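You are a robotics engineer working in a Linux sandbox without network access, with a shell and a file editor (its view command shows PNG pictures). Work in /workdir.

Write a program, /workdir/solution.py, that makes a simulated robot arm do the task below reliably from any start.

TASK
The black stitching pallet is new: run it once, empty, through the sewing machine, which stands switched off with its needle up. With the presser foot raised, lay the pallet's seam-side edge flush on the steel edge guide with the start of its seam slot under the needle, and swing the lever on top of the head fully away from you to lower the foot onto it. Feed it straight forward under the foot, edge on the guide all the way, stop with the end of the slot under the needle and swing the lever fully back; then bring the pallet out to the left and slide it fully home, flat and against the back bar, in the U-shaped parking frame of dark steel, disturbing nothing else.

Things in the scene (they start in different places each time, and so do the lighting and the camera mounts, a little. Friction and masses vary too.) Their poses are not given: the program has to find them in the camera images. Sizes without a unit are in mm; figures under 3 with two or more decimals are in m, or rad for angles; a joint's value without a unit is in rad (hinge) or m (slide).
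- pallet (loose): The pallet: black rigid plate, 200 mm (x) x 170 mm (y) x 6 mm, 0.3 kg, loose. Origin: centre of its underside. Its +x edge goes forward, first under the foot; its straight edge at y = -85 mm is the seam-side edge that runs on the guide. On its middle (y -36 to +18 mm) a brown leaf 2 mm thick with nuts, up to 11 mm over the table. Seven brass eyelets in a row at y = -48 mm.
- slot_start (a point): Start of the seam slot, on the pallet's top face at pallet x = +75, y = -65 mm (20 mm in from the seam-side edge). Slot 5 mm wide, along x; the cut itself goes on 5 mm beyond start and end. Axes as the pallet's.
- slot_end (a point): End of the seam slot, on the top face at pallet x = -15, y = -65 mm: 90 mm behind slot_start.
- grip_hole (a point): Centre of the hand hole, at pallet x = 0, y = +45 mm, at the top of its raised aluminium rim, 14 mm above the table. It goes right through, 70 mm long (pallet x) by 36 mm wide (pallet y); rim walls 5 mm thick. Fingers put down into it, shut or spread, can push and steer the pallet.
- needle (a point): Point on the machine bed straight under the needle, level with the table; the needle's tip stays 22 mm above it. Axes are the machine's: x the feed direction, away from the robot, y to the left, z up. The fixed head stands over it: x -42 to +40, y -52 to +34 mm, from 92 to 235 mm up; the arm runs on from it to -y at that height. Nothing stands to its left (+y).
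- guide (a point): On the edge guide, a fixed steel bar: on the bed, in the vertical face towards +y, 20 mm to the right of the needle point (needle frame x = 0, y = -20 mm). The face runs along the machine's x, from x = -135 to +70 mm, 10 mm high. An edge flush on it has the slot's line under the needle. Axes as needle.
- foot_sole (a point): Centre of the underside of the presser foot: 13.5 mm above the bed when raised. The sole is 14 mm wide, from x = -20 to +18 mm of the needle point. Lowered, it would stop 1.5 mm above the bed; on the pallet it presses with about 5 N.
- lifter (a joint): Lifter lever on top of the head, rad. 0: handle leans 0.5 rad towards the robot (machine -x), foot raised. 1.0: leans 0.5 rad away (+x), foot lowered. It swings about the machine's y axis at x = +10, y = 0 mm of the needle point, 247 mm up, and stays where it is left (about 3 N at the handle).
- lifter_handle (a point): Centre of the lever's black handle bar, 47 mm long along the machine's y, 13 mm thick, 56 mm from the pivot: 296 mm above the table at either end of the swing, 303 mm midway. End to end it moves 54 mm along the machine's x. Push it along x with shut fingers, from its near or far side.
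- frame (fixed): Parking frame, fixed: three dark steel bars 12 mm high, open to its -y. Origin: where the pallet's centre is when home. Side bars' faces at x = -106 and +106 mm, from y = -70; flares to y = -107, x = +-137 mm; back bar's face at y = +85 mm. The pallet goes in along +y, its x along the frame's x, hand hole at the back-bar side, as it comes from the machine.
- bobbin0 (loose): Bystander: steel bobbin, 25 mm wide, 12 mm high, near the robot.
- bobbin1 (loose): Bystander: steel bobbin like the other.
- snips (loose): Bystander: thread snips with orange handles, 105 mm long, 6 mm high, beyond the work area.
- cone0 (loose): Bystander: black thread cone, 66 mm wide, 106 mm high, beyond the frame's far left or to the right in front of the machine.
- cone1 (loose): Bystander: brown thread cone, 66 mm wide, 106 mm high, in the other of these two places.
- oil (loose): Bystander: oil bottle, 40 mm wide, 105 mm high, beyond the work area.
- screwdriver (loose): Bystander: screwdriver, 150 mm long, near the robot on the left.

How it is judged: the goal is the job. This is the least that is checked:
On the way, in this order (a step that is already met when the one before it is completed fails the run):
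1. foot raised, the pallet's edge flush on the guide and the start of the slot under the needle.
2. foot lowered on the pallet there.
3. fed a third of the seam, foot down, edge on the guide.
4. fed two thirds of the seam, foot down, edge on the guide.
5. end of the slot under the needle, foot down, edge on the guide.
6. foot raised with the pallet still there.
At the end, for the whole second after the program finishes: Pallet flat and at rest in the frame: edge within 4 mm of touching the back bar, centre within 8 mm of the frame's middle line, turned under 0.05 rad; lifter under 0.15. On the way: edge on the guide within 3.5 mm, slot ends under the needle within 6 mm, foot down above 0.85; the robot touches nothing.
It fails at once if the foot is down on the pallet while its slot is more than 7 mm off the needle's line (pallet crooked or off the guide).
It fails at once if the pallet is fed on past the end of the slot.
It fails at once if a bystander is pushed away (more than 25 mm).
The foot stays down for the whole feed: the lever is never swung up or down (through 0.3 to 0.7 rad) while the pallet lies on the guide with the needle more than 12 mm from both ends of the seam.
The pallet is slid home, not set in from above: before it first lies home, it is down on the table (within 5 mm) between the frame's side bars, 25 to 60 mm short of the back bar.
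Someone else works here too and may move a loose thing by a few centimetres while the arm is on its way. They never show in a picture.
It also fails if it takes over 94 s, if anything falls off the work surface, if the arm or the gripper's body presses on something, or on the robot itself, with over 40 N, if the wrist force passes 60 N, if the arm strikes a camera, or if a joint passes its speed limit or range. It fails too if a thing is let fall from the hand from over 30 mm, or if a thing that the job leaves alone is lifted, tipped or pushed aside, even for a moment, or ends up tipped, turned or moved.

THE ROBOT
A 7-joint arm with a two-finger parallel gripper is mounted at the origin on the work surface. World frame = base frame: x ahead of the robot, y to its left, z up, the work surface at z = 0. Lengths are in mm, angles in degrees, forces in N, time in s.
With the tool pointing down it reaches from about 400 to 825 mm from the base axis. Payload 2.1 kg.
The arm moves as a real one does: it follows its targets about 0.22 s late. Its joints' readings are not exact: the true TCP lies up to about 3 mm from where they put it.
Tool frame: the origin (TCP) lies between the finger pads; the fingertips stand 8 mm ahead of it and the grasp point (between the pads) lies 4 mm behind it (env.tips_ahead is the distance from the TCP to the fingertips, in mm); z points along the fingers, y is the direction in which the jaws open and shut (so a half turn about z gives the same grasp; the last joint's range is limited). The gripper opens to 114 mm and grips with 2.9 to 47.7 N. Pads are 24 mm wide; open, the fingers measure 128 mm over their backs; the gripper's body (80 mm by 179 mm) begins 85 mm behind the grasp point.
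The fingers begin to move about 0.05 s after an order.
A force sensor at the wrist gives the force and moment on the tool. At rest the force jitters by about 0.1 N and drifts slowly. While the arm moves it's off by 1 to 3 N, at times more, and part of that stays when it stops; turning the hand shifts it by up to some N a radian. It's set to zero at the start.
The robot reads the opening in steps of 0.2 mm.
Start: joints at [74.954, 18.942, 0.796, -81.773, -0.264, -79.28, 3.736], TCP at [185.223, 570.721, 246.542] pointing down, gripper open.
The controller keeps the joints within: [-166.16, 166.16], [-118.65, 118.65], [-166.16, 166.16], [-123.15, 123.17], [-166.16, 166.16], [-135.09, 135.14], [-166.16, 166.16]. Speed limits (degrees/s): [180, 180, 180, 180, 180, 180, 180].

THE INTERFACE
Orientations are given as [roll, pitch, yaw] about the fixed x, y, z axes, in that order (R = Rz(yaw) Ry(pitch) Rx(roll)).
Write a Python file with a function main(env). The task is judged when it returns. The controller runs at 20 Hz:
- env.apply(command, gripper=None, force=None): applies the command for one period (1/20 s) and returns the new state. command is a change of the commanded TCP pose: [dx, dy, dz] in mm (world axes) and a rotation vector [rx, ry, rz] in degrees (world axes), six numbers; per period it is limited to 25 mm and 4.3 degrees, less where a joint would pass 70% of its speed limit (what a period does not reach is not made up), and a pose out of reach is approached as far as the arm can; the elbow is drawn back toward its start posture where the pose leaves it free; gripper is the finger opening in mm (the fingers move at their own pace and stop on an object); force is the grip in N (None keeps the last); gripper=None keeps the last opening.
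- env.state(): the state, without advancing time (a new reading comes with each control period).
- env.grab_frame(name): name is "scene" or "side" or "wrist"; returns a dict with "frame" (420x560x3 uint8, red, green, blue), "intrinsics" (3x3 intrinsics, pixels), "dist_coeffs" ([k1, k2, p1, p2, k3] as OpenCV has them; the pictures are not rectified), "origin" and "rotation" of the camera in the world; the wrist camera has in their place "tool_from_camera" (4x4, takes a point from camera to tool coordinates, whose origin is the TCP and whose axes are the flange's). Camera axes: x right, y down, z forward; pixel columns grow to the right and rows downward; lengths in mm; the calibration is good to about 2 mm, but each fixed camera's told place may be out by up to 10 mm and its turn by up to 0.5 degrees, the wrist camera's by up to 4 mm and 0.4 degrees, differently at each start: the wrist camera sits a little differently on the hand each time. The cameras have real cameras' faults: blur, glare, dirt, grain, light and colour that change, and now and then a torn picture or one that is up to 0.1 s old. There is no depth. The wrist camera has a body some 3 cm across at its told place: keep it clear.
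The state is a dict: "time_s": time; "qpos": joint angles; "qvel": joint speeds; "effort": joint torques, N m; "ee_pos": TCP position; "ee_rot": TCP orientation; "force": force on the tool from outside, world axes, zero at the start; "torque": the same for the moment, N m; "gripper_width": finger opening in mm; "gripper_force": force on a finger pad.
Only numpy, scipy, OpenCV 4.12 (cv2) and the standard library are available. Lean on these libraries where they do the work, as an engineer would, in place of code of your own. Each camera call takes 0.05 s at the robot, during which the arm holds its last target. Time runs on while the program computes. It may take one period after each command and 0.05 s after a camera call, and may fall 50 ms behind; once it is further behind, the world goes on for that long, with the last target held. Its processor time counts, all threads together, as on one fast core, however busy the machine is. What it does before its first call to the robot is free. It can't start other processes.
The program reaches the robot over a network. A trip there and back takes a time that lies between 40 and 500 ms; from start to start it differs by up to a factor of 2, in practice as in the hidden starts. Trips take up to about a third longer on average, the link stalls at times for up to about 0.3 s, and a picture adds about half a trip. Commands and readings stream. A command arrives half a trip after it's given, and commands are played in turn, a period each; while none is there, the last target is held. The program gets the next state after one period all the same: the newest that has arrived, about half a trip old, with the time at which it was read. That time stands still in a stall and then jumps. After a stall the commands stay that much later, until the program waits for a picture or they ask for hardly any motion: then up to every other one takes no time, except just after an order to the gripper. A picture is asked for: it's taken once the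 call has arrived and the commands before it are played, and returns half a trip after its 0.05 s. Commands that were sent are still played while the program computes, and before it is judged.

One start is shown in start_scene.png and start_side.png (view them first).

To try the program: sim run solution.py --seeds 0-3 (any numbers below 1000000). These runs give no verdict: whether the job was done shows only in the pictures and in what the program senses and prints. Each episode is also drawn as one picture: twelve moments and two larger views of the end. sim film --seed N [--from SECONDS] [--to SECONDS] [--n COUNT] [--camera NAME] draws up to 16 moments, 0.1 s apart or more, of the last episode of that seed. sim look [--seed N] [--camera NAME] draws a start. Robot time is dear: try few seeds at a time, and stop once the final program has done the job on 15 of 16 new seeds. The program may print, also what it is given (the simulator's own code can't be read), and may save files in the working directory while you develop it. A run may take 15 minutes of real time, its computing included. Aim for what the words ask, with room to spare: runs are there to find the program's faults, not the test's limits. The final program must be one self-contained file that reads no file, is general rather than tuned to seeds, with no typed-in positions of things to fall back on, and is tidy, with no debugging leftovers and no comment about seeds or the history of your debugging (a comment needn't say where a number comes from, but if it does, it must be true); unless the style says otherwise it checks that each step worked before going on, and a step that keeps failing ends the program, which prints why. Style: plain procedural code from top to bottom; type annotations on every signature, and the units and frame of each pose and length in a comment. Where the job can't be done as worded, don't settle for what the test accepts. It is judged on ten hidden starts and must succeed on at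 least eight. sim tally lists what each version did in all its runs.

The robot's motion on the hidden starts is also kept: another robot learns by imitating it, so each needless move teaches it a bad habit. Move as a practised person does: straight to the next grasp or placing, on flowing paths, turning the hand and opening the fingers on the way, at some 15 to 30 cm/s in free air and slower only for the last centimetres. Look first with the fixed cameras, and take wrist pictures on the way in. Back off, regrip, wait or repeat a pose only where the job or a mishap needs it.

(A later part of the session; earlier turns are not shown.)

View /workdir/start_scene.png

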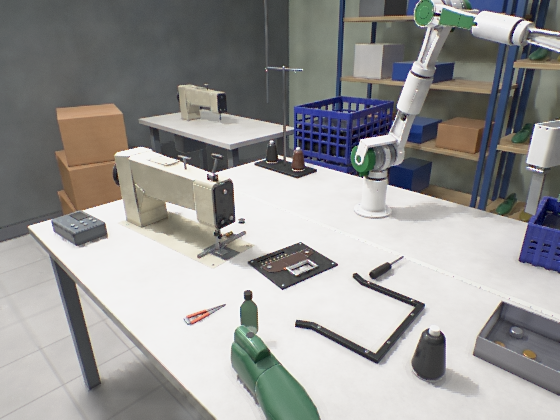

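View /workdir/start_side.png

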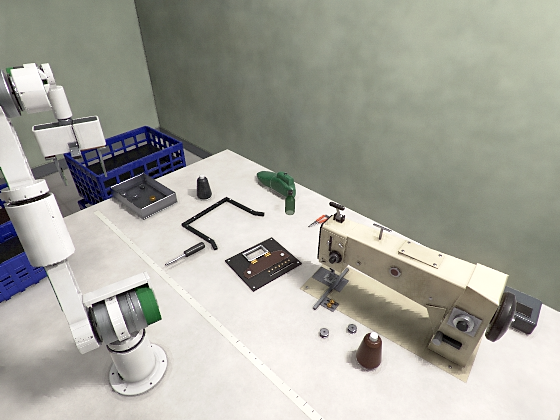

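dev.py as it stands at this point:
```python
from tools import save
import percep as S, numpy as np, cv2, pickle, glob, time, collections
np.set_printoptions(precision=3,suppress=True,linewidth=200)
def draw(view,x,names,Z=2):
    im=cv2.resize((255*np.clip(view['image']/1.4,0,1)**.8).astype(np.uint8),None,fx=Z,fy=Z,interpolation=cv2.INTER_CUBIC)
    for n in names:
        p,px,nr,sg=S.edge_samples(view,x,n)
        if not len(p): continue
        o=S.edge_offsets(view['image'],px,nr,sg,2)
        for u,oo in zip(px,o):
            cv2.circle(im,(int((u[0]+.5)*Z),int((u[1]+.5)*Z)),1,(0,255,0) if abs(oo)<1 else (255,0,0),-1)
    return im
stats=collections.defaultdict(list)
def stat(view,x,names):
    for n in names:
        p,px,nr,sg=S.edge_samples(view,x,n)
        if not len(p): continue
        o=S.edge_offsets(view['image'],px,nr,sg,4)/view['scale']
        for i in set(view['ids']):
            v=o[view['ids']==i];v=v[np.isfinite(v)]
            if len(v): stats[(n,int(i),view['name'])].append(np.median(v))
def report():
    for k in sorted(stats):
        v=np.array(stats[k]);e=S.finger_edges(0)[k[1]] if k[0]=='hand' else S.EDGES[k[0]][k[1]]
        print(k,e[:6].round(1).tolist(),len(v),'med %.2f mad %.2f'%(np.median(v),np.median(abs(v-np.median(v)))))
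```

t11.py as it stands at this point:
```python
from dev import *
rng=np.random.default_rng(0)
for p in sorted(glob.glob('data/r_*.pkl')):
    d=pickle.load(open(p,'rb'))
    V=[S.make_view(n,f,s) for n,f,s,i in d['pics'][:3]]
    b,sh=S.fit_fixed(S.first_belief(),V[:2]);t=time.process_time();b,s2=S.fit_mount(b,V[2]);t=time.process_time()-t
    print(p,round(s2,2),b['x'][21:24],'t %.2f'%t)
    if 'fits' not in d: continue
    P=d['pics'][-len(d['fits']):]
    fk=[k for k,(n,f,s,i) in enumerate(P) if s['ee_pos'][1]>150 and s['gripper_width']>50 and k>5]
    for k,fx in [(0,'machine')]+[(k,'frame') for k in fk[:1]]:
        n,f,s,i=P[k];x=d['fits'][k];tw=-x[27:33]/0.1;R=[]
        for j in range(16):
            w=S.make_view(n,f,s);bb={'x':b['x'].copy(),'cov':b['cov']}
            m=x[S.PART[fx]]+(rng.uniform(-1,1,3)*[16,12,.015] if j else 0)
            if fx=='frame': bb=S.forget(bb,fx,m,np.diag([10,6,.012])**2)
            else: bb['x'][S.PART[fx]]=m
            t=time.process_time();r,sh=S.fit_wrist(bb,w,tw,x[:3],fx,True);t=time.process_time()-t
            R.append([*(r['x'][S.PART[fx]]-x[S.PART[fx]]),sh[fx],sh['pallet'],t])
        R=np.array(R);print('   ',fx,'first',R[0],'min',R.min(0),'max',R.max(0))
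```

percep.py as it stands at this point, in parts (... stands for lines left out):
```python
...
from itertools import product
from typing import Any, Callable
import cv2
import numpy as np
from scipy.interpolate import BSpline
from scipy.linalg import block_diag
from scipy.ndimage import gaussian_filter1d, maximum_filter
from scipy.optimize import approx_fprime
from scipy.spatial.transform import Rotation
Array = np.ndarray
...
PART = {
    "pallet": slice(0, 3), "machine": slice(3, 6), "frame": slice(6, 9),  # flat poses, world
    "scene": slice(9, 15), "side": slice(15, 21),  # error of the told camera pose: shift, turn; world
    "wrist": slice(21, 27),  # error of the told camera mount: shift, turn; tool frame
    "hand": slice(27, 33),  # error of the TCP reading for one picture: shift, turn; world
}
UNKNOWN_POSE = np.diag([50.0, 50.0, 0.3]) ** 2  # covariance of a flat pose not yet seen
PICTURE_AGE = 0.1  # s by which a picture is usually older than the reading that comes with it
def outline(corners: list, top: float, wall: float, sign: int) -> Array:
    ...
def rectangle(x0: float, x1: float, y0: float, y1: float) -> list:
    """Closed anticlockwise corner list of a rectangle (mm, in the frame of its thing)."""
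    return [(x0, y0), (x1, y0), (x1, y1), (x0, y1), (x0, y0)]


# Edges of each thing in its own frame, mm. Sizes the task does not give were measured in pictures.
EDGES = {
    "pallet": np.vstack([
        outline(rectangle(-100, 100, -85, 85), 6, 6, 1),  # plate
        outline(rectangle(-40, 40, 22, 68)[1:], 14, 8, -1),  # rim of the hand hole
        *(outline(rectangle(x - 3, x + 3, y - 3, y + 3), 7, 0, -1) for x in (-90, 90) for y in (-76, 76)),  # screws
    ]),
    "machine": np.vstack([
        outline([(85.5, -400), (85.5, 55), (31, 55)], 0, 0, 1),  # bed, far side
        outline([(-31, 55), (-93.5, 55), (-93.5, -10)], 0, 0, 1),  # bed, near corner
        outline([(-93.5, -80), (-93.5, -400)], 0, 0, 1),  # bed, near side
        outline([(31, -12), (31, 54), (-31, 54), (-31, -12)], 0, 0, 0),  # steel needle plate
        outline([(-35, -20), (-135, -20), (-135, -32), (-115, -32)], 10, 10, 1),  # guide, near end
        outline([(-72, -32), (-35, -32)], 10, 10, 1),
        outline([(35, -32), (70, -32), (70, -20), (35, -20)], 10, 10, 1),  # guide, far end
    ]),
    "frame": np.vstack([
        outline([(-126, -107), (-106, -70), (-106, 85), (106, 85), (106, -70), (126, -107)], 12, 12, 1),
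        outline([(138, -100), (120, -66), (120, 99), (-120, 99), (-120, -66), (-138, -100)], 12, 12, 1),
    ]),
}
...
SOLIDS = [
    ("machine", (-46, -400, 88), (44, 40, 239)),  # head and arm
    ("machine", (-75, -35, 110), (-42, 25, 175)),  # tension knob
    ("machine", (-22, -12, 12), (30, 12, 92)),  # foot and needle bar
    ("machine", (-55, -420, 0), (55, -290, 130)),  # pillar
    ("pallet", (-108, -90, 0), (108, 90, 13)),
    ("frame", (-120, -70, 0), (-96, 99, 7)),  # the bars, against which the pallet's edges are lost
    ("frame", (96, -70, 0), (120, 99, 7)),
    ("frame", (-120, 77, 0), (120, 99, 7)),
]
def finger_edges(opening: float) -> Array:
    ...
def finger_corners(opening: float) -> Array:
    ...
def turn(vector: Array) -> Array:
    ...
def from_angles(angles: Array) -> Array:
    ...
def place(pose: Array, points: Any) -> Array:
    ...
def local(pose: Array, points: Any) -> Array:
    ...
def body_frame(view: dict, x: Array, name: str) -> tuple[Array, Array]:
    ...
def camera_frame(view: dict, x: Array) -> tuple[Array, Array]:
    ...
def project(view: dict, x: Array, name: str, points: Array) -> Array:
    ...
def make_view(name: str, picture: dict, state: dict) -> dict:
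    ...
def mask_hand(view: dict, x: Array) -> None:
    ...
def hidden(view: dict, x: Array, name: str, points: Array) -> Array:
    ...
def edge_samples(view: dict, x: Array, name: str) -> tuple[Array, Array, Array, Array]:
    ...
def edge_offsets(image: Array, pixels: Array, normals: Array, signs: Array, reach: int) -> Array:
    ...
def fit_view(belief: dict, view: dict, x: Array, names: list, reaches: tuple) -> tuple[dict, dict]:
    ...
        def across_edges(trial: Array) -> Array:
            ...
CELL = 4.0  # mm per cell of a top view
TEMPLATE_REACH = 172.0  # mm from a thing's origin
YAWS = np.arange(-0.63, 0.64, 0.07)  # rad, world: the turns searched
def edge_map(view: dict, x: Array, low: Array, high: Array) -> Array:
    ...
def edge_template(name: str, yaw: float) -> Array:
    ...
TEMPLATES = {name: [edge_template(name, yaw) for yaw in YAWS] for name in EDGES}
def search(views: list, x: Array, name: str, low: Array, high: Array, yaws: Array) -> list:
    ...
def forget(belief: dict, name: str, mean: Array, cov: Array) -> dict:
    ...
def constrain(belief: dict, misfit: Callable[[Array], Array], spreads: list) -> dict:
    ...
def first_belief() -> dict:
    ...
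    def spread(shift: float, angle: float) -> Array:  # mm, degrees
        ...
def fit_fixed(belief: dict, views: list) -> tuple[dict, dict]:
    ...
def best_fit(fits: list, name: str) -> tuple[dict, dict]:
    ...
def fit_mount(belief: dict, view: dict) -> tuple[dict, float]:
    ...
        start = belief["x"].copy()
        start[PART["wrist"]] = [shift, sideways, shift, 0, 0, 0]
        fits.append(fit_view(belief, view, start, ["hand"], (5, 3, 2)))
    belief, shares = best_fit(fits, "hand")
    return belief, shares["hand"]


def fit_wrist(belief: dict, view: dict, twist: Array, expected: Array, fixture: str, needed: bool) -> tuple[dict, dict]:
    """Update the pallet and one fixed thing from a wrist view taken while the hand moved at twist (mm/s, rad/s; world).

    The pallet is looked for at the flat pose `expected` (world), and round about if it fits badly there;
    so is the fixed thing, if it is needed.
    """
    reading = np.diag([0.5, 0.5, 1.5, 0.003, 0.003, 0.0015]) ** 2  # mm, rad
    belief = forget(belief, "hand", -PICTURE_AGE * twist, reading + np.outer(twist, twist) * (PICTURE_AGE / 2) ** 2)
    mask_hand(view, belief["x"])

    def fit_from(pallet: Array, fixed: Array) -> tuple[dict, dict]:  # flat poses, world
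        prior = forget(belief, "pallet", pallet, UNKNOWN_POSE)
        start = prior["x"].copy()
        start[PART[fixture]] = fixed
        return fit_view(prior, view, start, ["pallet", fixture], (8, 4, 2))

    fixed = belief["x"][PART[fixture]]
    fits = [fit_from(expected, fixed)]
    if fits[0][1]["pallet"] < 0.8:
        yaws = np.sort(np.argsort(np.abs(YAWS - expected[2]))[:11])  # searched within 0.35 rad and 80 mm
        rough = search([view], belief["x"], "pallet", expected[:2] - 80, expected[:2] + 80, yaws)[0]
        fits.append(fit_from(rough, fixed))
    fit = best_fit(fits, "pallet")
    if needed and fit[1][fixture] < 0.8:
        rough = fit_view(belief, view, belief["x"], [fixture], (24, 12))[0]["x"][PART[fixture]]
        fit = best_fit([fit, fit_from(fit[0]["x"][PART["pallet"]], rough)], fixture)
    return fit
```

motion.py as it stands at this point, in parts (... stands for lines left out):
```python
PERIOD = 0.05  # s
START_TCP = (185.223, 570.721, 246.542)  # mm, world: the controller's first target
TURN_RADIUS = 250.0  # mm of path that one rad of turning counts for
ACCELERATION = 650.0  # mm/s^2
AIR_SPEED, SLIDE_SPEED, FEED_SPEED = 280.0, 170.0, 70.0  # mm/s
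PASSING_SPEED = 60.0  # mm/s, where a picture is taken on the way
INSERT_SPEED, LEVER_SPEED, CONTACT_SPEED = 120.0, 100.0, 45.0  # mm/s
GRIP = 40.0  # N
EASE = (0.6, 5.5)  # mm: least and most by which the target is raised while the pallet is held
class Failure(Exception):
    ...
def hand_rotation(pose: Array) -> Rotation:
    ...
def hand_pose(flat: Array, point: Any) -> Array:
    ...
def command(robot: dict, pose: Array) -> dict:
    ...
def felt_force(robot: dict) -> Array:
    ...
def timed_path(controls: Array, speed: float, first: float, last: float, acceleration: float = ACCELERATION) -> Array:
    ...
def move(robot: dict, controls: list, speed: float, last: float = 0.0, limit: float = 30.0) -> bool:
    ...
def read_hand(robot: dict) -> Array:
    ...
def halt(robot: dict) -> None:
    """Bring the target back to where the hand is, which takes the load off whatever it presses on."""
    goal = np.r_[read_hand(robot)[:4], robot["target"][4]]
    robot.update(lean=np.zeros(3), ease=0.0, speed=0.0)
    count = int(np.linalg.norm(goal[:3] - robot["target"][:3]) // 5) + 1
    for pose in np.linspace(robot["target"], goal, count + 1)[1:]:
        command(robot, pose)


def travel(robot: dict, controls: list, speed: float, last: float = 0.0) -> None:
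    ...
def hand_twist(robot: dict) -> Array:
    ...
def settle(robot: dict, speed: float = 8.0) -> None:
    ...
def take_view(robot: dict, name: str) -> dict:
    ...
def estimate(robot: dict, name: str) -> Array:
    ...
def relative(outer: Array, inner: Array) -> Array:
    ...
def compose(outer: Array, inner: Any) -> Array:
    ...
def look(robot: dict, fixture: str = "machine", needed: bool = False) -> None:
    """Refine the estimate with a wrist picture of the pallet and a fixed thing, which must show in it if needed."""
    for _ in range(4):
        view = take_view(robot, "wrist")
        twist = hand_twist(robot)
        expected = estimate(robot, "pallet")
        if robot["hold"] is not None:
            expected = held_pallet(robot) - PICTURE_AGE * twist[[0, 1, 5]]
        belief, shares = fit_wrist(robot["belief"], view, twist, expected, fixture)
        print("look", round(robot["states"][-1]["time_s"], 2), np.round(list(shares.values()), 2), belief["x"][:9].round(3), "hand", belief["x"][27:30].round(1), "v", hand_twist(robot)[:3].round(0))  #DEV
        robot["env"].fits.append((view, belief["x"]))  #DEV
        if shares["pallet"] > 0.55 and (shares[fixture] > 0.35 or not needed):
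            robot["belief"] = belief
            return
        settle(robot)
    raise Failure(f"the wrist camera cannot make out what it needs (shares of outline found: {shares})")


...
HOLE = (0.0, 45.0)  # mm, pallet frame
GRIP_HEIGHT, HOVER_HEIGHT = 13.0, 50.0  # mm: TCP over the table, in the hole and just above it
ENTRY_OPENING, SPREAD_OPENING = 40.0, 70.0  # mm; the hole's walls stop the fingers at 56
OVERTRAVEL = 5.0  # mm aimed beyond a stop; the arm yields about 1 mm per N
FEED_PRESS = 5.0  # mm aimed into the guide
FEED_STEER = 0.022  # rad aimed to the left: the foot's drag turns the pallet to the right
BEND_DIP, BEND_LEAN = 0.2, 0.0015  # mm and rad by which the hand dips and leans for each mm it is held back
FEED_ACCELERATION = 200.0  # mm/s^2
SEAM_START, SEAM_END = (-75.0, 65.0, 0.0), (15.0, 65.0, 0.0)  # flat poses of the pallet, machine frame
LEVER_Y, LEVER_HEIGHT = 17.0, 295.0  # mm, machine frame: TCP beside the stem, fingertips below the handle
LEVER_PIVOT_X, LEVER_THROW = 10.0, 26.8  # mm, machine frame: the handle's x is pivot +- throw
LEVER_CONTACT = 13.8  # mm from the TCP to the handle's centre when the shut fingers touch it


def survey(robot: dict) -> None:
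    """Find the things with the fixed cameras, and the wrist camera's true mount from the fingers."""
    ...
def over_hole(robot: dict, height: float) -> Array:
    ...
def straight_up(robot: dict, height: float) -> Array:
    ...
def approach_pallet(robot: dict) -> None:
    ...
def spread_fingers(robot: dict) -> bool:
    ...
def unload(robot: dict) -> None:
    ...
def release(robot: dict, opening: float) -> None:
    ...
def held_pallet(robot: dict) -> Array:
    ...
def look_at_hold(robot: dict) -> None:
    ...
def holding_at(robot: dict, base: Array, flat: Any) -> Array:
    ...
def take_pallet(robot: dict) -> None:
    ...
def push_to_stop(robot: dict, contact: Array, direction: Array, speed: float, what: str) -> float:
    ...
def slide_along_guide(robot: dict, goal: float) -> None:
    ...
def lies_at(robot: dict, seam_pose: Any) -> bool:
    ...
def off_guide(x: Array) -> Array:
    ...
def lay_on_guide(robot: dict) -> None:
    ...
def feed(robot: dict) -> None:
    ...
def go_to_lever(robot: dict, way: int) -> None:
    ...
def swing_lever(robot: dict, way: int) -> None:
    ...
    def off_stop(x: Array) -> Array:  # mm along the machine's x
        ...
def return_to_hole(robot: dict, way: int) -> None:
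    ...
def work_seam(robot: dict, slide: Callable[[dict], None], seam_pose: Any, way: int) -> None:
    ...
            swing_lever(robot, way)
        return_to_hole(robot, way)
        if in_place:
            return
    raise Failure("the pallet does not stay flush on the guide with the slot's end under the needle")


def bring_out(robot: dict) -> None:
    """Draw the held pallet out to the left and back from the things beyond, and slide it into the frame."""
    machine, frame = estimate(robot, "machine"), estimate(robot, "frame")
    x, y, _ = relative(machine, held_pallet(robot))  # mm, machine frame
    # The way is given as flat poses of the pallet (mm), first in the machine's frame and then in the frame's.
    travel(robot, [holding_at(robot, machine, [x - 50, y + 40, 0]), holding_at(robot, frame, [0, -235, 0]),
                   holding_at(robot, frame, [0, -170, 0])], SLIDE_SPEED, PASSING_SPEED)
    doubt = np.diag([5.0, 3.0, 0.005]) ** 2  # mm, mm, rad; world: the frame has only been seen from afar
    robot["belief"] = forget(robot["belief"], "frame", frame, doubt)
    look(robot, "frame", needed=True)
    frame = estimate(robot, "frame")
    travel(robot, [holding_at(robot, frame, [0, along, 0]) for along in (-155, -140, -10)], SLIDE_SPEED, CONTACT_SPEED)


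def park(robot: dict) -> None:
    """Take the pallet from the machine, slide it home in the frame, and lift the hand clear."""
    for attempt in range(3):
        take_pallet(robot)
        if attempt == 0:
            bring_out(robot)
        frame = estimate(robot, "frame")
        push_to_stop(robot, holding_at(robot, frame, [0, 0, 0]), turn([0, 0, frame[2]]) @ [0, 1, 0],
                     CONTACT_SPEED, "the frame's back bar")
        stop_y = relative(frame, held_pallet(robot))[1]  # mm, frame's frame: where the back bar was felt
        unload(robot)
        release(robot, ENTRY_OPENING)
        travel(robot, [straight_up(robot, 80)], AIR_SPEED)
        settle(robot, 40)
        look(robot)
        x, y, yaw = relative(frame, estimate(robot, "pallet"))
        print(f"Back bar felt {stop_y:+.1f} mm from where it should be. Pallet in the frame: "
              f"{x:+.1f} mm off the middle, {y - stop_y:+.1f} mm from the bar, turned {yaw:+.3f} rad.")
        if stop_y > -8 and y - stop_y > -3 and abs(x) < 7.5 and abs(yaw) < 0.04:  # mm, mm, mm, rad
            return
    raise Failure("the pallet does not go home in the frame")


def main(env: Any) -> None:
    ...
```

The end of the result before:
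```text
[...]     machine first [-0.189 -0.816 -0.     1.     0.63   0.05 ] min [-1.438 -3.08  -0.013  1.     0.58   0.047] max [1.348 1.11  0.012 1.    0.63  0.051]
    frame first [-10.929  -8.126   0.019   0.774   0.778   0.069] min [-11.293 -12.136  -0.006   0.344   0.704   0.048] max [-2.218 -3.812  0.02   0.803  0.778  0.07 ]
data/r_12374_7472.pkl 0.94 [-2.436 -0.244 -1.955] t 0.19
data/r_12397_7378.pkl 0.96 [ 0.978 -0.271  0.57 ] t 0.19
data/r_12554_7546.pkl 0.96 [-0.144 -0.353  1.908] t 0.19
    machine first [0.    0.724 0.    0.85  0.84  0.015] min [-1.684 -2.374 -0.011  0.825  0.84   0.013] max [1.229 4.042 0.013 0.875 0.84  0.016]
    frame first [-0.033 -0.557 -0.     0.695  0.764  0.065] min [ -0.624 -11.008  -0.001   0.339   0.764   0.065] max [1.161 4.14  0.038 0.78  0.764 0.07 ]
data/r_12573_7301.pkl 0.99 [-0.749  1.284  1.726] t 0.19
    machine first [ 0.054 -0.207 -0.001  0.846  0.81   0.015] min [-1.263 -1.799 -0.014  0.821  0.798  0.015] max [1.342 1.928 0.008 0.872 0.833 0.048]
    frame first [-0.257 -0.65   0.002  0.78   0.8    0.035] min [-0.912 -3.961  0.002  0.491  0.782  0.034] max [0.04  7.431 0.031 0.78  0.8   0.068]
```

```bash
cd /workdir && cat > t12.py <<'E'
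from dev import *
ims=[]
for p in sorted(glob.glob('data/r_*.pkl')):
    d=pickle.load(open(p,'rb'))
    if 'fits' not in d: continue
    V=[S.make_view(n,f,s) for n,f,s,i in d['pics'][:3]]
    b,sh=S.fit_fixed(S.first_belief(),V[:2]);b,s2=S.fit_mount(b,V[2])
    P=d['pics'][-len(d['fits']):]
    k=[k for k,(n,f,s,i) in enumerate(P) if s['ee_pos'][1]>150 and s['gripper_width']>50 and k>5][0]
    n,f,s,i=P[k];x=d['fits'][k];tw=-x[27:33]/0.1
    w=S.make_view(n,f,s);bb=S.forget(b,'frame',x[6:9],np.diag([10,6,.012])**2)
    r,sh=S.fit_wrist(bb,w,tw,x[:3],'frame',True);print(p,sh)
    ims.append(draw(w,r['x'],['frame','pallet'])[:500,100:1000])
save('o.png',np.vstack([np.hstack(ims[i:i+2]) for i in range(0,len(ims),2)]))
E
python t12.py
```

View /workdir/pics/o.png

```text
data/r_12149_7146.pkl {'pallet': 0.9444444444444444, 'frame': 0.6206896551724138}
data/r_12194_7120.pkl {'pallet': 0.7884615384615384, 'frame': 0.7627118644067796}
data/r_12243_7260.pkl {'pallet': 0.875, 'frame': 0.543859649122807}
data/r_12369_7259.pkl {'pallet': 0.7777777777777778, 'frame': 0.7741935483870968}
data/r_12554_7546.pkl {'pallet': 0.7636363636363637, 'frame': 0.6949152542372882}
data/r_12573_7301.pkl {'pallet': 0.8, 'frame': 0.7796610169491526}
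```

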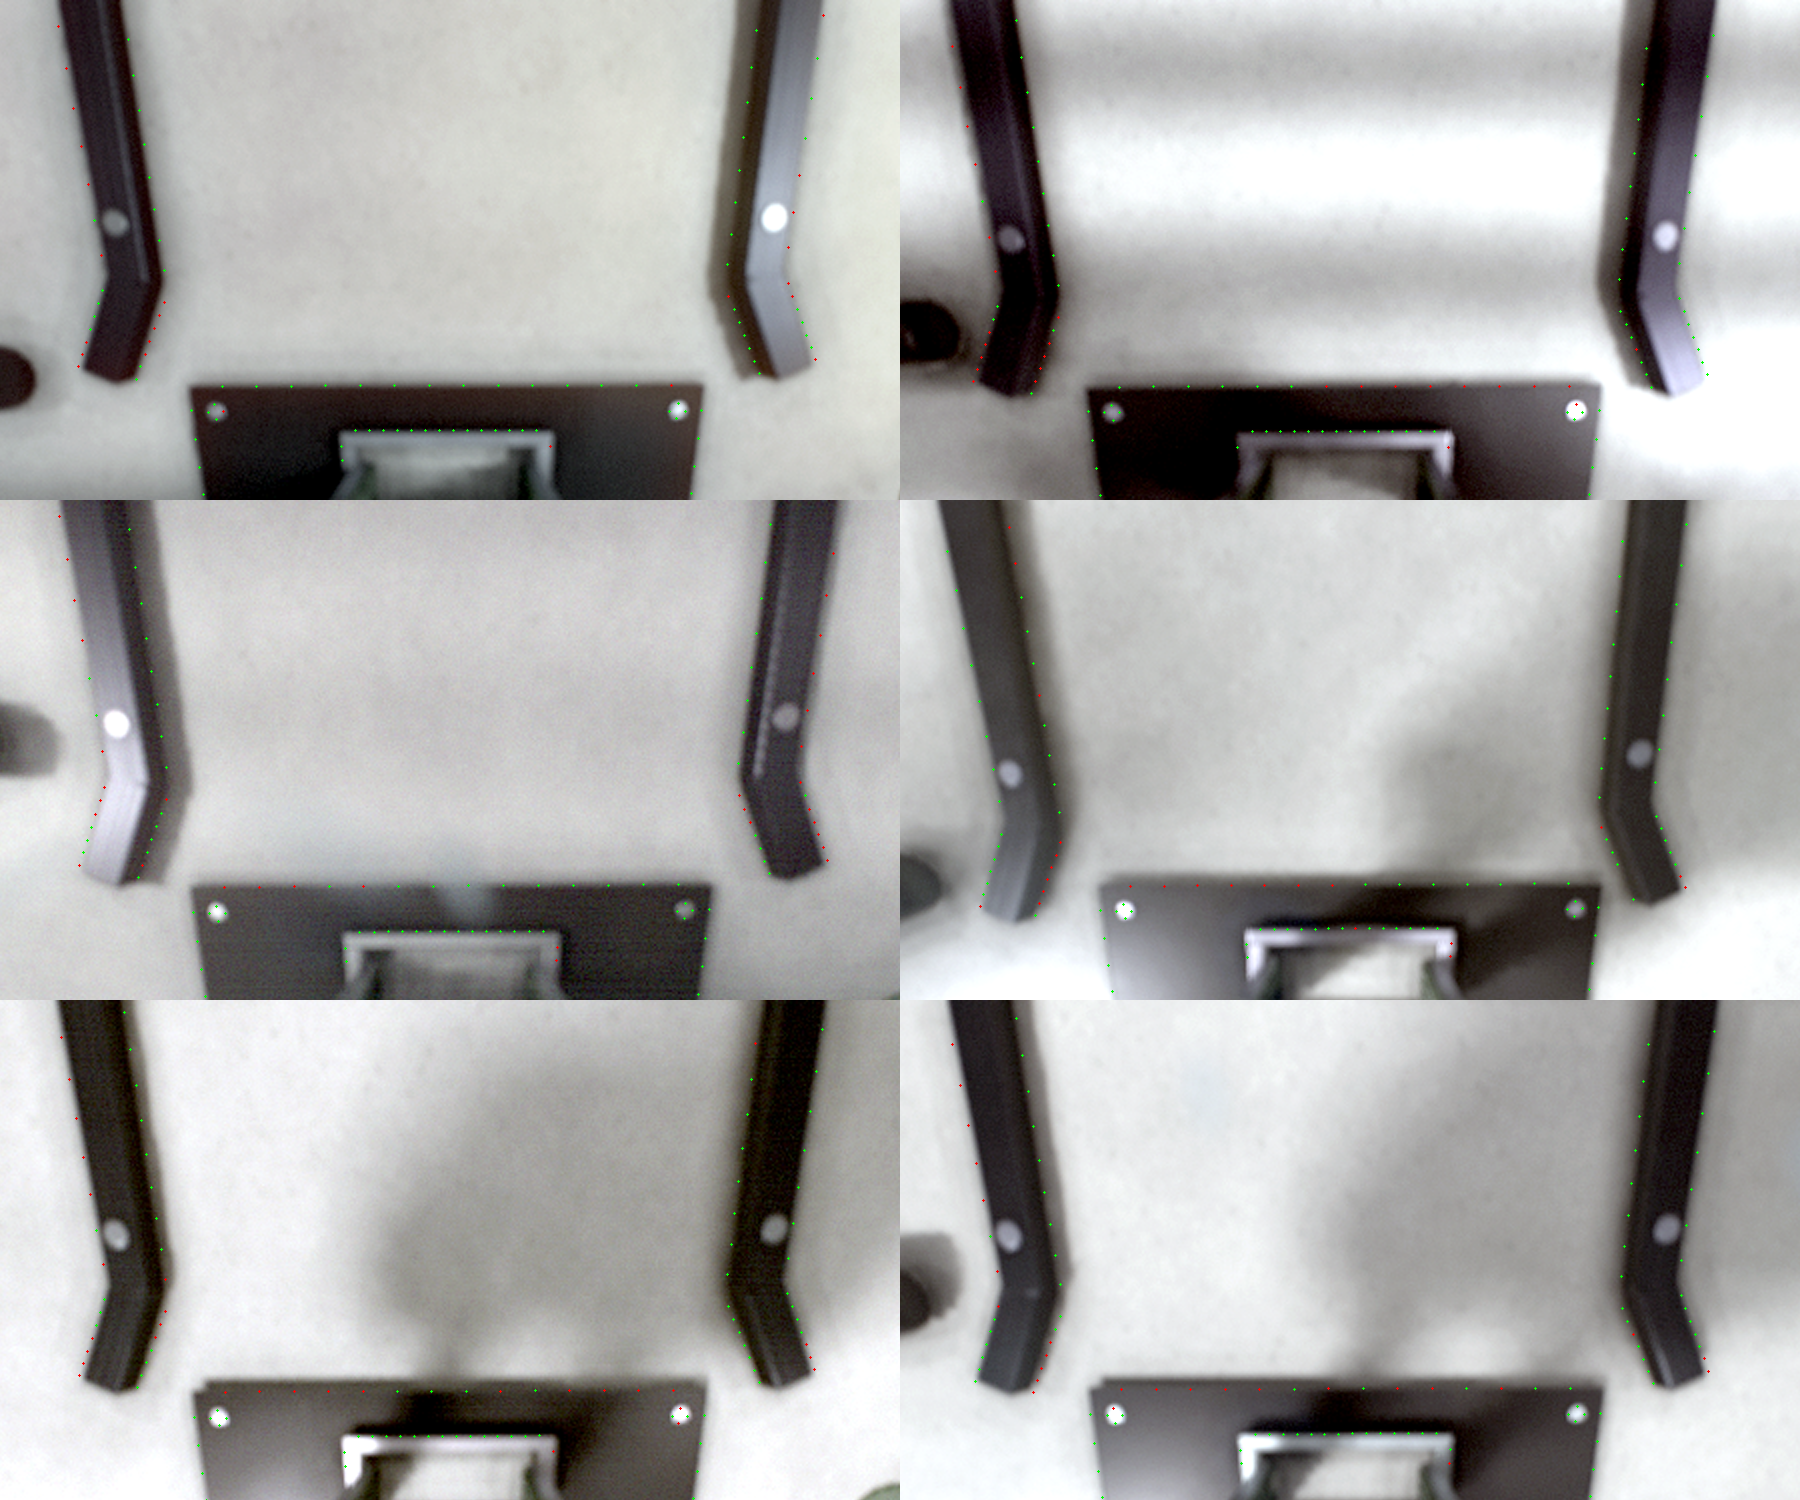

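```bash
cd /workdir && python - <<'E'
s=open('percep.py').read()
a=s.index('    if needed and fit[1][fixture]'); 
new='''    if needed and fit[1][fixture] < 0.65:  # a shadow beside an edge may have been taken for it
        starts = [fixed + [dx, dy, 0] for dx, dy in product(np.arange(-15.0, 16.0, 5.0), (-6.0, 6.0))]  # mm, world
        fit = best_fit([fit, *(fit_from(fit[0]["x"][PART["pallet"]], start) for start in starts)], fixture)
    return fit
'''
s=s[:a]+new+'\n\n'
open('percep.py','w').write(s)
t=open('t12.py').read()
t=t.replace("    ims.append","    stat(w,r['x'],['frame'])\n    ims.append")+"report()\n"
open('t12.py','w').write(t)
E
python t11.py | grep -v machine; python t12.py
```

```text
data/r_12149_7146.pkl 0.86 [-1.49   0.756  1.389] t 0.20
    frame first [-0.542 -0.646  0.002  0.621  0.944  0.228] min [-0.774 -4.816 -0.     0.569  0.944  0.211] max [-0.308  4.425  0.004  0.621  0.944  0.232]
data/r_12194_7120.pkl 0.95 [-4.557  1.878  2.433] t 0.20
    frame first [1.358 2.103 0.003 0.763 0.788 0.051] min [ 1.015 -1.284 -0.017  0.603  0.788  0.049] max [ 1.959 10.511  0.009  0.85   0.808  0.272]
data/r_12217_7284.pkl 0.95 [ 0.098 -1.134  1.823] t 0.19
data/r_12243_7260.pkl 0.92 [-1.371 -1.28   3.426] t 0.20
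    frame first [ 0.154  0.02  -0.002  0.589  0.893  0.232] min [-0.801 -1.98  -0.003  0.544  0.875  0.217] max [0.401 4.478 0.002 0.607 0.893 0.238]
data/r_12299_7188.pkl 0.74 [-3.965 -1.006 -0.739] t 0.21
data/r_12369_7259.pkl 0.94 [-0.65  -0.525 -2.459] t 0.20
    frame first [-10.929  -8.138   0.019   0.77    0.778   0.267] min [-11.286 -12.133  -0.007   0.383   0.778   0.049] max [-2.324  1.582  0.022  0.803  0.792  0.278]
data/r_12374_7472.pkl 0.94 [-2.436 -0.244 -1.955] t 0.20
data/r_12397_7378.pkl 0.96 [ 0.978 -0.271  0.57 ] t 0.20
data/r_12554_7546.pkl 0.96 [-0.144 -0.353  1.908] t 0.20
    frame first [-0.033 -0.557 -0.     0.695  0.764  0.049] min [-0.608 -3.025 -0.003  0.695  0.764  0.048] max [0.299 4.21  0.001 0.793 0.764 0.271]
data/r_12573_7301.pkl 0.99 [-0.749  1.284  1.726] t 0.21
    frame first [-0.257 -0.65   0.002  0.78   0.8    0.015] min [-0.558 -3.965 -0.016  0.655  0.8    0.015] max [0.044 4.936 0.004 0.78  0.818 0.279]
data/r_12149_7146.pkl {'pallet': 0.9444444444444444, 'frame': 0.6206896551724138}
data/r_12194_7120.pkl {'pallet': 0.7884615384615384, 'frame': 0.7627118644067796}
data/r_12243_7260.pkl {'pallet': 0.8928571428571429, 'frame': 0.5892857142857143}
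data/r_12369_7259.pkl {'pallet': 0.7777777777777778, 'frame': 0.7704918032786885}
data/r_12554_7546.pkl {'pallet': 0.7636363636363637, 'frame': 0.6949152542372882}
data/r_12573_7301.pkl {'pallet': 0.8, 'frame': 0.7796610169491526}
('frame', 0, 'wrist') [-126.0, -107.0, 12.0, -106.0, -70.0, 12.0] 6 med 0.63 mad 1.00
('frame', 1, 'wrist') [-106.0, -70.0, 12.0, -106.0, 85.0, 12.0] 6 med -0.48 mad 0.06
('frame', 3, 'wrist') [106.0, 85.0, 12.0, 106.0, -70.0, 12.0] 6 med -0.28 mad 0.10
('frame', 4, 'wrist') [106.0, -70.0, 12.0, 126.0, -107.0, 12.0] 6 med -0.43 mad 0.12
('frame', 5, 'wrist') [138.0, -100.0, 12.0, 120.0, -66.0, 12.0] 6 med -0.50 mad 0.29
('frame', 6, 'wrist') [120.0, -66.0, 12.0, 120.0, 99.0, 12.0] 6 med -0.35 mad 0.05
('frame', 8, 'wrist') [-120.0, 99.0, 12.0, -120.0, -66.0, 12.0] 6 med -0.83 mad 0.16
('frame', 9, 'wrist') [-120.0, -66.0, 12.0, -138.0, -100.0, 12.0] 6 med -0.30 mad 0.43
```

```bash
cd /workdir && python - <<'E'
s=open('percep.py').read()
s=s.replace("outline([(138, -100), (120, -66), (120, 99), (-120, 99), (-120, -66), (-138, -100)], 12, 12, 1)","outline([(137.5, -100), (119.3, -66), (119.3, 99), (-119.3, 99), (-119.3, -66), (-137.5, -100)], 12, 12, 1)")
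s=s.replace("def fit_wrist(belief: dict, view: dict, twist: Array, expected: Array, fixture: str, needed: bool) -> tuple[dict, dict]:","def fit_wrist(belief: dict, view: dict, twist: Array, expected: Array, fixture: str,\n              needed: bool) -> tuple[dict, dict]:")
s=s.rstrip('\n')+'\n'
open('percep.py','w').write(s)
m=open('motion.py').read()
m=m.replace("twist, expected, fixture)","twist, expected, fixture, needed)").replace("shares[fixture] > 0.35","shares[fixture] > 0.45")
m=m.replace('robot["target"][:3]) // 5) + 1','robot["target"][:3]) // 15) + 1')
a=m.index('def bring_out');b=m.index('def park')
m=m[:a]+'''def bring_out(robot: dict) -> None:
    """Draw the held pallet out to the left and back from the things beyond, to the mouth of the frame."""
    machine, frame = estimate(robot, "machine"), estimate(robot, "frame")
    x, y, _ = relative(machine, held_pallet(robot))  # mm, machine frame
    # The way is given as flat poses of the pallet (mm), first in the machine's frame and then in the frame's.
    travel(robot, [holding_at(robot, machine, [x - 50, y + 40, 0]), holding_at(robot, frame, [0, MOUTH - 60, 0]),
                   holding_at(robot, frame, [0, MOUTH, 0])], SLIDE_SPEED, PASSING_SPEED)


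def slide_in(robot: dict) -> None:
    """Measure the frame from its mouth and slide the held pallet nearly home; backs it out again if it catches."""
    doubt = np.diag([10.0, 5.0, 0.01]) ** 2  # mm, mm, rad; world: the frame has only been seen from afar
    for _ in range(3):
        robot["belief"] = forget(robot["belief"], "frame", estimate(robot, "frame"), doubt)
        look(robot, "frame", needed=True)
        frame = estimate(robot, "frame")
        way_in = [holding_at(robot, frame, [0, y, 0]) for y in (MOUTH + 15, MOUTH + 30, -10)]  # mm, frame's frame
        if move(robot, way_in, SLIDE_SPEED, CONTACT_SPEED, limit=12):
            return
        settle(robot)
        travel(robot, [holding_at(robot, frame, [0, MOUTH - 10, 0])], SLIDE_SPEED)
        settle(robot)
        look_at_hold(robot)
    raise Failure("the pallet catches on the frame's side bars")


'''+m[b:]
m=m.replace("            bring_out(robot)\n","            bring_out(robot)\n            slide_in(robot)\n")
m=m.replace("LEVER_Y, LEVER_HEIGHT =","MOUTH = -188.0  # mm, frame's frame: the pallet's y as its edge comes to the tips of the flares\nLEVER_Y, LEVER_HEIGHT =")
open('motion.py','w').write(m)
E
python t11.py | grep frame; cat percep.py motion.py wrap.py > devrun.py; sim run devrun.py --seeds 203,205 || true
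```

```text
    frame first [-0.526 -0.028  0.001  0.724  0.944  0.015] min [-4.551 -9.894 -0.004  0.707  0.618  0.015] max [-0.346  4.888  0.002  0.741  0.944  0.23 ]
    frame first [1.643 2.621 0.001 0.797 0.788 0.047] min [ 1.128 -0.882 -0.018  0.614  0.769  0.046] max [2.042 8.924 0.012 0.831 0.788 0.26 ]
    frame first [ 0.105 -0.16  -0.     0.754  0.875  0.015] min [-0.759 -1.782 -0.002  0.737  0.875  0.014] max [0.426 4.646 0.002 0.772 0.893 0.248]
    frame first [-10.967  -7.654   0.019   0.82    0.792   0.231] min [-11.321 -11.672  -0.009   0.4     0.778   0.039] max [-2.32   0.84   0.02   0.82   0.792  0.231]
    frame first [ 0.023  0.144 -0.001  0.879  0.764  0.04 ] min [-0.543 -2.313 -0.002  0.879  0.764  0.04 ] max [0.339 4.824 0.    0.881 0.764 0.231]
    frame first [-0.149  0.104  0.001  0.831  0.8    0.013] min [-0.443 -2.934 -0.002  0.831  0.782  0.013] max [0.141 2.91  0.002 0.864 0.8   0.221]
seed 203: ran (32.32 s, 1.72 s of it while the program computed)
  peaks (forces smoothed over 0.04 s; joint_speed as a share of its limit): {'wrist_N': 16.21, 'joint_speed': 0.23}; upsets: ['pallet was moved 23 mm at 4.0 s']
  printed:
    survey [0.94 1.   0.89 0.94] [ 506.173   46.835   -0.043  625.794 -183.144   -0.092  573.038  360.891   -0.132] [-0.65 -0.53 -2.46]
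    look 4.12 [0.67 1.  ] [ 489.677   63.281   -0.028  620.319 -183.392   -0.093  568.449  361.001   -0.134] hand [-0.8  3.1  2.9] v [ 27. -93. -95.]
    look 5.26 [0.69 0.  ] [ 487.121   64.131   -0.033  620.098 -183.349   -0.093  568.266  361.055   -0.134] hand [ 3.5 -0.6  8.8] v [ -42.    7. -105.]
    spread 6.37 56.446 [-0.3 -0.1  0.3] [488.23 109.2   13.26]
    look 6.54 [0.8 0. ] [ 486.21    63.663   -0.031  620.113 -183.529   -0.093  568.281  360.894   -0.134] hand [ 0.  -0.   1.7] v [-0.  0. -0.]
    hold [ 0.6232 45.5729 -0.0042] in machine [-156.281  233.688    0.062]
    push the edge guide 8.56 1.51 [-0.5  0.4 -2.4] [ 0.01 -0.04  0.  ]
    look 8.68 [0.8 0.1] [ 551.079 -113.617   -0.091  619.969 -182.564   -0.092  568.034  361.671   -0.133] hand [0.  0.1 1.9] v [-0. -1. -2.]
    hold [ 0.6097 45.6797 -0.0005] in machine [-74.957  62.297   0.001]
    along 9.05 [-74.674  64.516  -0.003] [-1.6  3.1 -2.2]
    look 11.43 [0.95 0.4 ] [ 552.185 -114.981   -0.089  620.157 -184.462   -0.09   567.885  359.723   -0.132] hand [-0.1  0.5 -0.9] v [ 2. -5.  1.]
    Pallet at the needle: +1.0 mm along the seam, -1.9 mm across it, turned +0.002 rad.
    push the lever's end 12.57 -1.83 [-8.2  0.8 -2.1] [ 0.32  2.04 -0.01]
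    Lever swung away: stop felt -1.8 mm from where it should be.
    look 14.45 [0.61 0.6 ] [ 551.412 -113.867   -0.087  618.501 -183.877   -0.09   566.447  360.31    -0.133] hand [1.1 0.1 9.9] v [ -14.   -5. -128.]
    spread 15.56 56.446 [ 0.2 -0.2  0.1] [555.68 -69.07  13.29]
    look 15.74 [0.81 0.  ] [ 551.161 -114.159   -0.085  618.495 -183.913   -0.09   566.449  360.284   -0.133] hand [0.  0.  1.9] v [-0. -0. -0.]
    hold [ 0.6483 45.3001 -0.0031] in machine [-73.346  63.402   0.005]
      feed [-73.333  63.408   0.005] [ 0.9 -0.2  0.6] [ 0.02  0.11 -0.02] 0.9 0.6 13.3 [179.93  -0.01]
      feed [-73.395  63.168   0.008] [-0.4  0.4  0.4] [ 0.13 -0.01 -0.25] 1.4 0.6 13.38 [-179.92   -0.06]
      feed [-69.023  62.855   0.01 ] [-11.7   5.6   8.5] [ 0.97  1.16 -0.43] 3.7 0.97 13.79 [-179.55   -0.28]
      feed [-53.914  62.884   0.011] [-10.2   5.1   5.6] [ 0.9   1.02 -0.52] 6.8 2.1 13.64 [-179.67   -0.34]
      feed [-37.077  62.942   0.011] [-7.8  4.7  1.2] [ 0.82  0.85 -0.59] 8.1 2.35 13.65 [-179.7    -0.35]
      feed [-21.472  62.99    0.011] [-6.9  4.3  0.2] [ 0.78  0.78 -0.6 ] 8.2 1.85 13.63 [-179.7    -0.35]
      feed [-6.879 63.039  0.011] [-6.7  4.6  0.3] [ 0.76  0.68 -0.61] 8.2 1.23 13.48 [-179.76   -0.35]
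      feed [ 4.998 63.081  0.011] [-7.1  4.3  1.3] [ 0.76  0.64 -0.62] 8.3 0.76 13.3 [-179.81   -0.35]
    look 17.92 [0.78 0.  ] [ 639.477 -122.339   -0.08   618.489 -183.956   -0.09   566.453  360.252   -0.133] hand [-0.2  0.   2.2] v [ 2. -0.  0.]
    hold [ 0.9341 45.184  -0.0022] in machine [15.347 63.259  0.01 ]
    along 17.92 [15.347 63.259  0.01 ] [-8.3  4.3  2.9]
    look 20.58 [0.91 0.4 ] [ 640.225 -121.849   -0.085  618.416 -184.012   -0.091  566.456  360.255   -0.133] hand [0.1 1.1 1. ] v [ 1. -9.  0.]
    Pallet at the needle: +1.1 mm along the seam, -1.1 mm across it, turned +0.005 rad.
    push the lever's end 21.78 0.29 [ 5.9 -0.1 -2.6] [-0.   -1.66  0.05]
    Lever swung back: stop felt +0.3 mm from where it should be.
    look 23.57 [0.73 0.  ] [ 640.104 -121.99    -0.085  618.281 -184.01    -0.091  566.347  360.269   -0.133] hand [ 0.5  1.  11.8] v [  -5.  -11. -124.]
    spread 24.68 56.446 [ 0.  -0.1  0.1] [644.18 -77.33  13.33]
    look 24.85 [0.8 0. ] [ 639.928 -122.245   -0.081  618.277 -184.045   -0.091  566.351  360.243   -0.133] hand [0.  0.  2.1] v [-0. -0. -0.]
    hold [ 0.5933 45.1091 -0.0056] in machine [15.959 63.509  0.01 ]
    look 27.14 [0.79 0.84] [ 537.458  156.893   -0.134  618.266 -183.912   -0.091  554.16   353.997   -0.113] hand [-0.4 -4.5  1.7] v [ 12. 130.  -1.]
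    push the frame's back bar 29.28 -4.1 [-3.1 -4.3 -0.7] [-0.78  0.62  0.44]
    look 30.95 [0.93 0.  ] [ 556.003  350.22    -0.111  618.266 -183.907   -0.091  554.161  354.      -0.113] hand [ 0.3 -0.1 -0.5] v [-3.  1.  9.]
    Back bar felt -4.1 mm from where it should be. Pallet in the frame: +2.3 mm off the middle, +0.6 mm from the bar, turned +0.002 rad.
    The pallet has been run through the machine and is parked.
    /workdir/data/r_12369_7259.pkl
seed 205: ran (31.62 s, 1.11 s of it while the program computed)
  peaks (forces smoothed over 0.04 s; joint_speed as a share of its limit): {'wrist_N': 19.05, 'joint_speed': 0.23}; upsets: ['pallet was moved 21 mm at 3.8 s']
  printed:
    survey [1.   0.97 1.   0.95] [ 500.448   23.73    -0.259  623.158 -188.536   -0.104  532.894  354.004    0.032] [-4.56  1.88  2.43]
    look 4.18 [0.89 0.92] [ 498.948    1.782   -0.257  625.844 -190.565   -0.105  535.415  352.226    0.032] hand [-2.3  8.5  8.2] v [ 25. -94. -93.]
    look 5.32 [0.93 0.  ] [ 500.407    0.643   -0.253  625.905 -190.504   -0.105  535.463  352.272    0.032] hand [2.6 0.5 8.8] v [ -31.   -6. -106.]
    spread 6.37 56.446 [-0.1 -0.1  0.8] [511.5   44.35  13.2 ]
    look 6.54 [0.96 0.  ] [ 499.585    0.735   -0.255  625.948 -190.7     -0.105  535.506  352.102    0.032] hand [ 0.  -0.   1.8] v [-0.  0. -0.]
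    hold [ 0.529  45.2298  0.0004] in machine [-145.643  177.209   -0.15 ]
    push the edge guide 8.19 0.78 [-2.1  3.6  2.5] [0.8  0.07 0.21]
    look 8.32 [0.96 0.  ] [ 557.08  -118.78    -0.097  626.102 -190.824   -0.104  535.639  351.983    0.032] hand [0.  0.  1.8] v [-0. -0. -0.]
    hold [ 0.61   45.0884  0.0002] in machine [-76.158  64.453   0.007]
    along 8.62 [-75.6    65.097   0.002] [-4.5  4.   5.1]
    look 10.98 [0.81 0.4 ] [ 557.417 -120.103   -0.1    625.787 -190.969   -0.1    534.642  351.226    0.034] hand [-0.1  0.7  0.4] v [ 2. -7.  1.]
    Pallet at the needle: -0.1 mm along the seam, -1.3 mm across it, turned +0.000 rad.
    push the lever's end 12.18 0.07 [-6.4  0.3 -3. ] [ 0.18  1.68 -0.01]
    Lever swung away: stop felt +0.1 mm from where it should be.
    look 14.06 [0.92 0.7 ] [ 557.709 -119.149   -0.1    625.853 -190.796   -0.099  534.615  351.299    0.034] hand [ 1.4  0.5 11.1] v [ -15.   -6. -129.]
    spread 15.11 56.446 [ 0.  -0.2  0.4] [562.6  -74.4   13.31]
    look 15.28 [0.96 0.  ] [ 557.828 -118.689   -0.099  625.851 -190.843   -0.099  534.62   351.263    0.034] hand [0. 0. 2.] v [-0. -0. -0.]
    hold [ 0.3763 44.538  -0.0029] in machine [-74.838  65.059   0.001]
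      feed [-74.84   65.052   0.001] [ 0.9 -0.3  0.8] [ 0.    0.13 -0.01] 0.7 0.6 13.3 [179.92  -0.01]
      feed [-74.852  65.002   0.002] [ 0.6 -0.1  0.5] [ 0.06  0.03 -0.24] 1.3 0.6 13.3 [179.96  -0.04]
      feed [-74.385  64.556   0.006] [-9.5  4.4  7.4] [ 1.11  1.52 -0.53] 2.6 0.64 13.95 [-179.4    -0.25]
      feed [-61.717  64.537   0.006] [-11.7   5.5   8. ] [ 1.02  1.42 -0.66] 6.5 2.15 13.9 [-179.48   -0.35]
      feed [-44.302  64.519   0.007] [-9.1  4.8  3.6] [ 0.83  1.07 -0.78] 8.4 3.08 13.82 [-179.62   -0.36]
      feed [-28.375  64.5     0.007] [-7.1  4.6  0.4] [ 0.78  0.97 -0.79] 8.8 2.87 13.89 [-179.62   -0.36]
      feed [-13.75   64.492   0.006] [-6.7  4.1 -0.4] [ 0.73  0.9  -0.79] 8.6 2.14 13.8 [-179.65   -0.36]
      feed [-0.59  64.476  0.006] [-7.2  3.9  0.8] [ 0.72  0.82 -0.82] 8.4 1.39 13.58 [-179.71   -0.36]
      feed [ 8.847 64.471  0.006] [-7.6  4.   1.5] [ 0.73  0.77 -0.82] 8.5 0.97 13.41 [-179.76   -0.35]
    look 17.5 [0.96 0.  ] [ 646.767 -128.052   -0.094  625.859 -190.858   -0.099  534.624  351.247    0.034] hand [-0.2  0.   1.9] v [ 2. -0. -0.]
    hold [ 0.804  44.4438 -0.0016] in machine [14.584 64.569  0.005]
    along 17.5 [14.584 64.569  0.005] [-8.7  4.7  3.2]
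    look 20.18 [1.  0.4] [ 647.555 -128.61    -0.096  625.8   -190.91    -0.1    534.625  351.251    0.034] hand [0.1 1.1 1.7] v [ 1. -9.  0.]
    Pallet at the needle: +0.5 mm along the seam, -0.8 mm across it, turned +0.004 rad.
    push the lever's end 21.38 0.11 [ 6.  -0.1 -2.9] [-0.02 -1.68  0.04]
    Lever swung back: stop felt +0.1 mm from where it should be.
    look 23.15 [0.95 0.  ] [ 647.695 -128.345   -0.094  625.761 -190.882   -0.099  534.579  351.267    0.034] hand [ 0.4  1.  10.9] v [  -5.  -11. -125.]
    spread 24.2 56.446 [ 0.1 -0.   0.2] [652.03 -83.73  13.33]
    look 24.38 [0.93 0.  ] [ 647.53  -128.153   -0.095  625.766 -190.919   -0.099  534.582  351.233    0.034] hand [-0.  -0.   2.1] v [ 0.  0. -0.]
    hold [ 0.279  44.6435 -0.0009] in machine [15.425 64.617  0.005]
    look 26.6 [0.75 0.8 ] [ 540.981  141.125    0.029  625.777 -190.823   -0.099  533.504  350.113    0.04 ] hand [  0.7 -11.7   1.2] v [ -9. 144.   1.]
    push the frame's back bar 28.57 2.32 [ 0.2 -0.1 -1.8] [ 0.05  0.03 -0.02]
    look 30.24 [1. 0.] [ 534.786  353.474    0.039  625.777 -190.815   -0.099  533.505  350.101    0.04 ] hand [ 0.2  0.1 -2.3] v [-2. -1.  9.]
    Back bar felt +2.3 mm from where it should be. Pallet in the frame: +1.4 mm off the middle, +1.0 mm from the bar, turned -0.001 rad.
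    The pallet has been run through the machine and is parked.
    /workdir/data/r_12194_7120.pkl
seed 203 drawn, picture: /workdir/pics/film_43_203.png
seed 205 drawn, picture: /workdir/pics/film_43_205.png
2 run
```

```bash
cd /workdir && cat > t13.py <<'E'
from dev import *
rng=np.random.default_rng(1)
for p in sorted(glob.glob('data/r_*.pkl')):
    d=pickle.load(open(p,'rb'));n,f,s,i=d['pics'][2];w=S.make_view(n,f,s)
    b,sh=S.fit_mount(S.first_belief(),w);R,o=S.turn(b['x'][24:27])@w['rotation'],w['origin']+b['x'][21:24]
    T=np.array([[0,0,13.],[0,60,13.]]);ref=S.project(w,b['x'],'hand',T);E=[]
    for j in range(20):
        v=dict(w,rotation=S.turn(np.radians(rng.uniform(-.3,.3,3)))@R,origin=o+rng.uniform(-4,4,3))
        c,s2=S.fit_mount(S.first_belief(),v);E.append([np.abs(S.project(v,c['x'],'hand',T)-ref).max(),s2])
    E=np.array(E);print(p,round(sh,2),'px err sorted',np.sort(E[:,0])[-4:].round(1),'min share',E[:,1].min().round(2))
E
python t13.py
python - <<'E'
s=open('devrun.py').read()
k='''        frame = estimate(robot, "frame")
        way_in = [holding_at(robot, frame, [0, y, 0])'''
assert k in s
s=s.replace(k,'''        frame = estimate(robot, "frame") + [14 * (_ == 0), 0, 0]
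        way_in = [holding_at(robot, frame, [0, y, 0])''')
open('faultrun.py','w').write(s)
E
sim run faultrun.py --seeds 203 | (head -2; tail -12)
```

```text
data/r_12149_7146.pkl 0.86 px err sorted [0.5 0.5 0.6 0.6] min share 0.86
data/r_12194_7120.pkl 0.95 px err sorted [0.3 0.3 0.4 0.4] min share 0.92
data/r_12217_7284.pkl 0.95 px err sorted [0.3 0.4 0.4 0.4] min share 0.91
data/r_12243_7260.pkl 0.92 px err sorted [0.3 0.4 0.4 0.6] min share 0.91
data/r_12299_7188.pkl 0.74 px err sorted [0.5 0.5 0.5 0.5] min share 0.72
data/r_12369_7259.pkl 0.94 px err sorted [0.4 0.5 0.5 0.6] min share 0.9
data/r_12374_7472.pkl 0.94 px err sorted [0.4 0.4 0.5 0.6] min share 0.9
data/r_12397_7378.pkl 0.96 px err sorted [0.4 0.4 0.5 0.6] min share 0.92
data/r_12554_7546.pkl 0.96 px err sorted [0.4 0.4 0.4 0.6] min share 0.91
data/r_12573_7301.pkl 0.99 px err sorted [0.5 0.5 0.6 0.6] min share 0.95
seed 203: ran (34.56 s, 1.75 s of it while the program computed)
  peaks (forces smoothed over 0.04 s; joint_speed as a share of its limit): {'wrist_N': 27.31, 'joint_speed': 0.45}; upsets: ['pallet was moved 23 mm at 4.0 s']
    hold [ 0.6468 45.1937 -0.004 ] in machine [15.866 63.432  0.008]
    look 27.18 [0.79 0.75] [ 537.587  156.517   -0.132  618.272 -183.89    -0.091  554.255  354.402   -0.116] hand [-0.4 -5.   1.6] v [ 12. 131.  -1.]
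    look 29.33 [0.87 0.  ] [ 544.423  156.674   -0.165  618.27  -183.875   -0.091  554.259  354.412   -0.116] hand [ 0.6 -0.6  0.2] v [-6.  6. -2.]
    hold [-0.7685 47.1413  0.0478] in machine [-104.479  332.432   -0.074]
    look 29.46 [0.81 0.85] [ 543.965  157.123   -0.16   618.267 -183.69    -0.091  552.882  348.959   -0.111] hand [-0.4  0.6  1. ] v [ 4. -5.  1.]
    push the frame's back bar 31.56 0.49 [-1.6 -3.   0.6] [-0.78  0.82 -0.  ]
    look 33.23 [1. 0.] [ 552.722  351.192   -0.113  618.267 -183.686   -0.091  552.881  348.952   -0.111] hand [ 0.1  0.2 -1.7] v [-1. -2.  9.]
    Back bar felt +0.5 mm from where it should be. Pallet in the frame: -0.4 mm off the middle, +1.7 mm from the bar, turned -0.002 rad.
    The pallet has been run through the machine and is parked.
    /workdir/data/r_12369_7259.pkl
seed 203 drawn, picture: /workdir/pics/film_44_203.png
1 run
```

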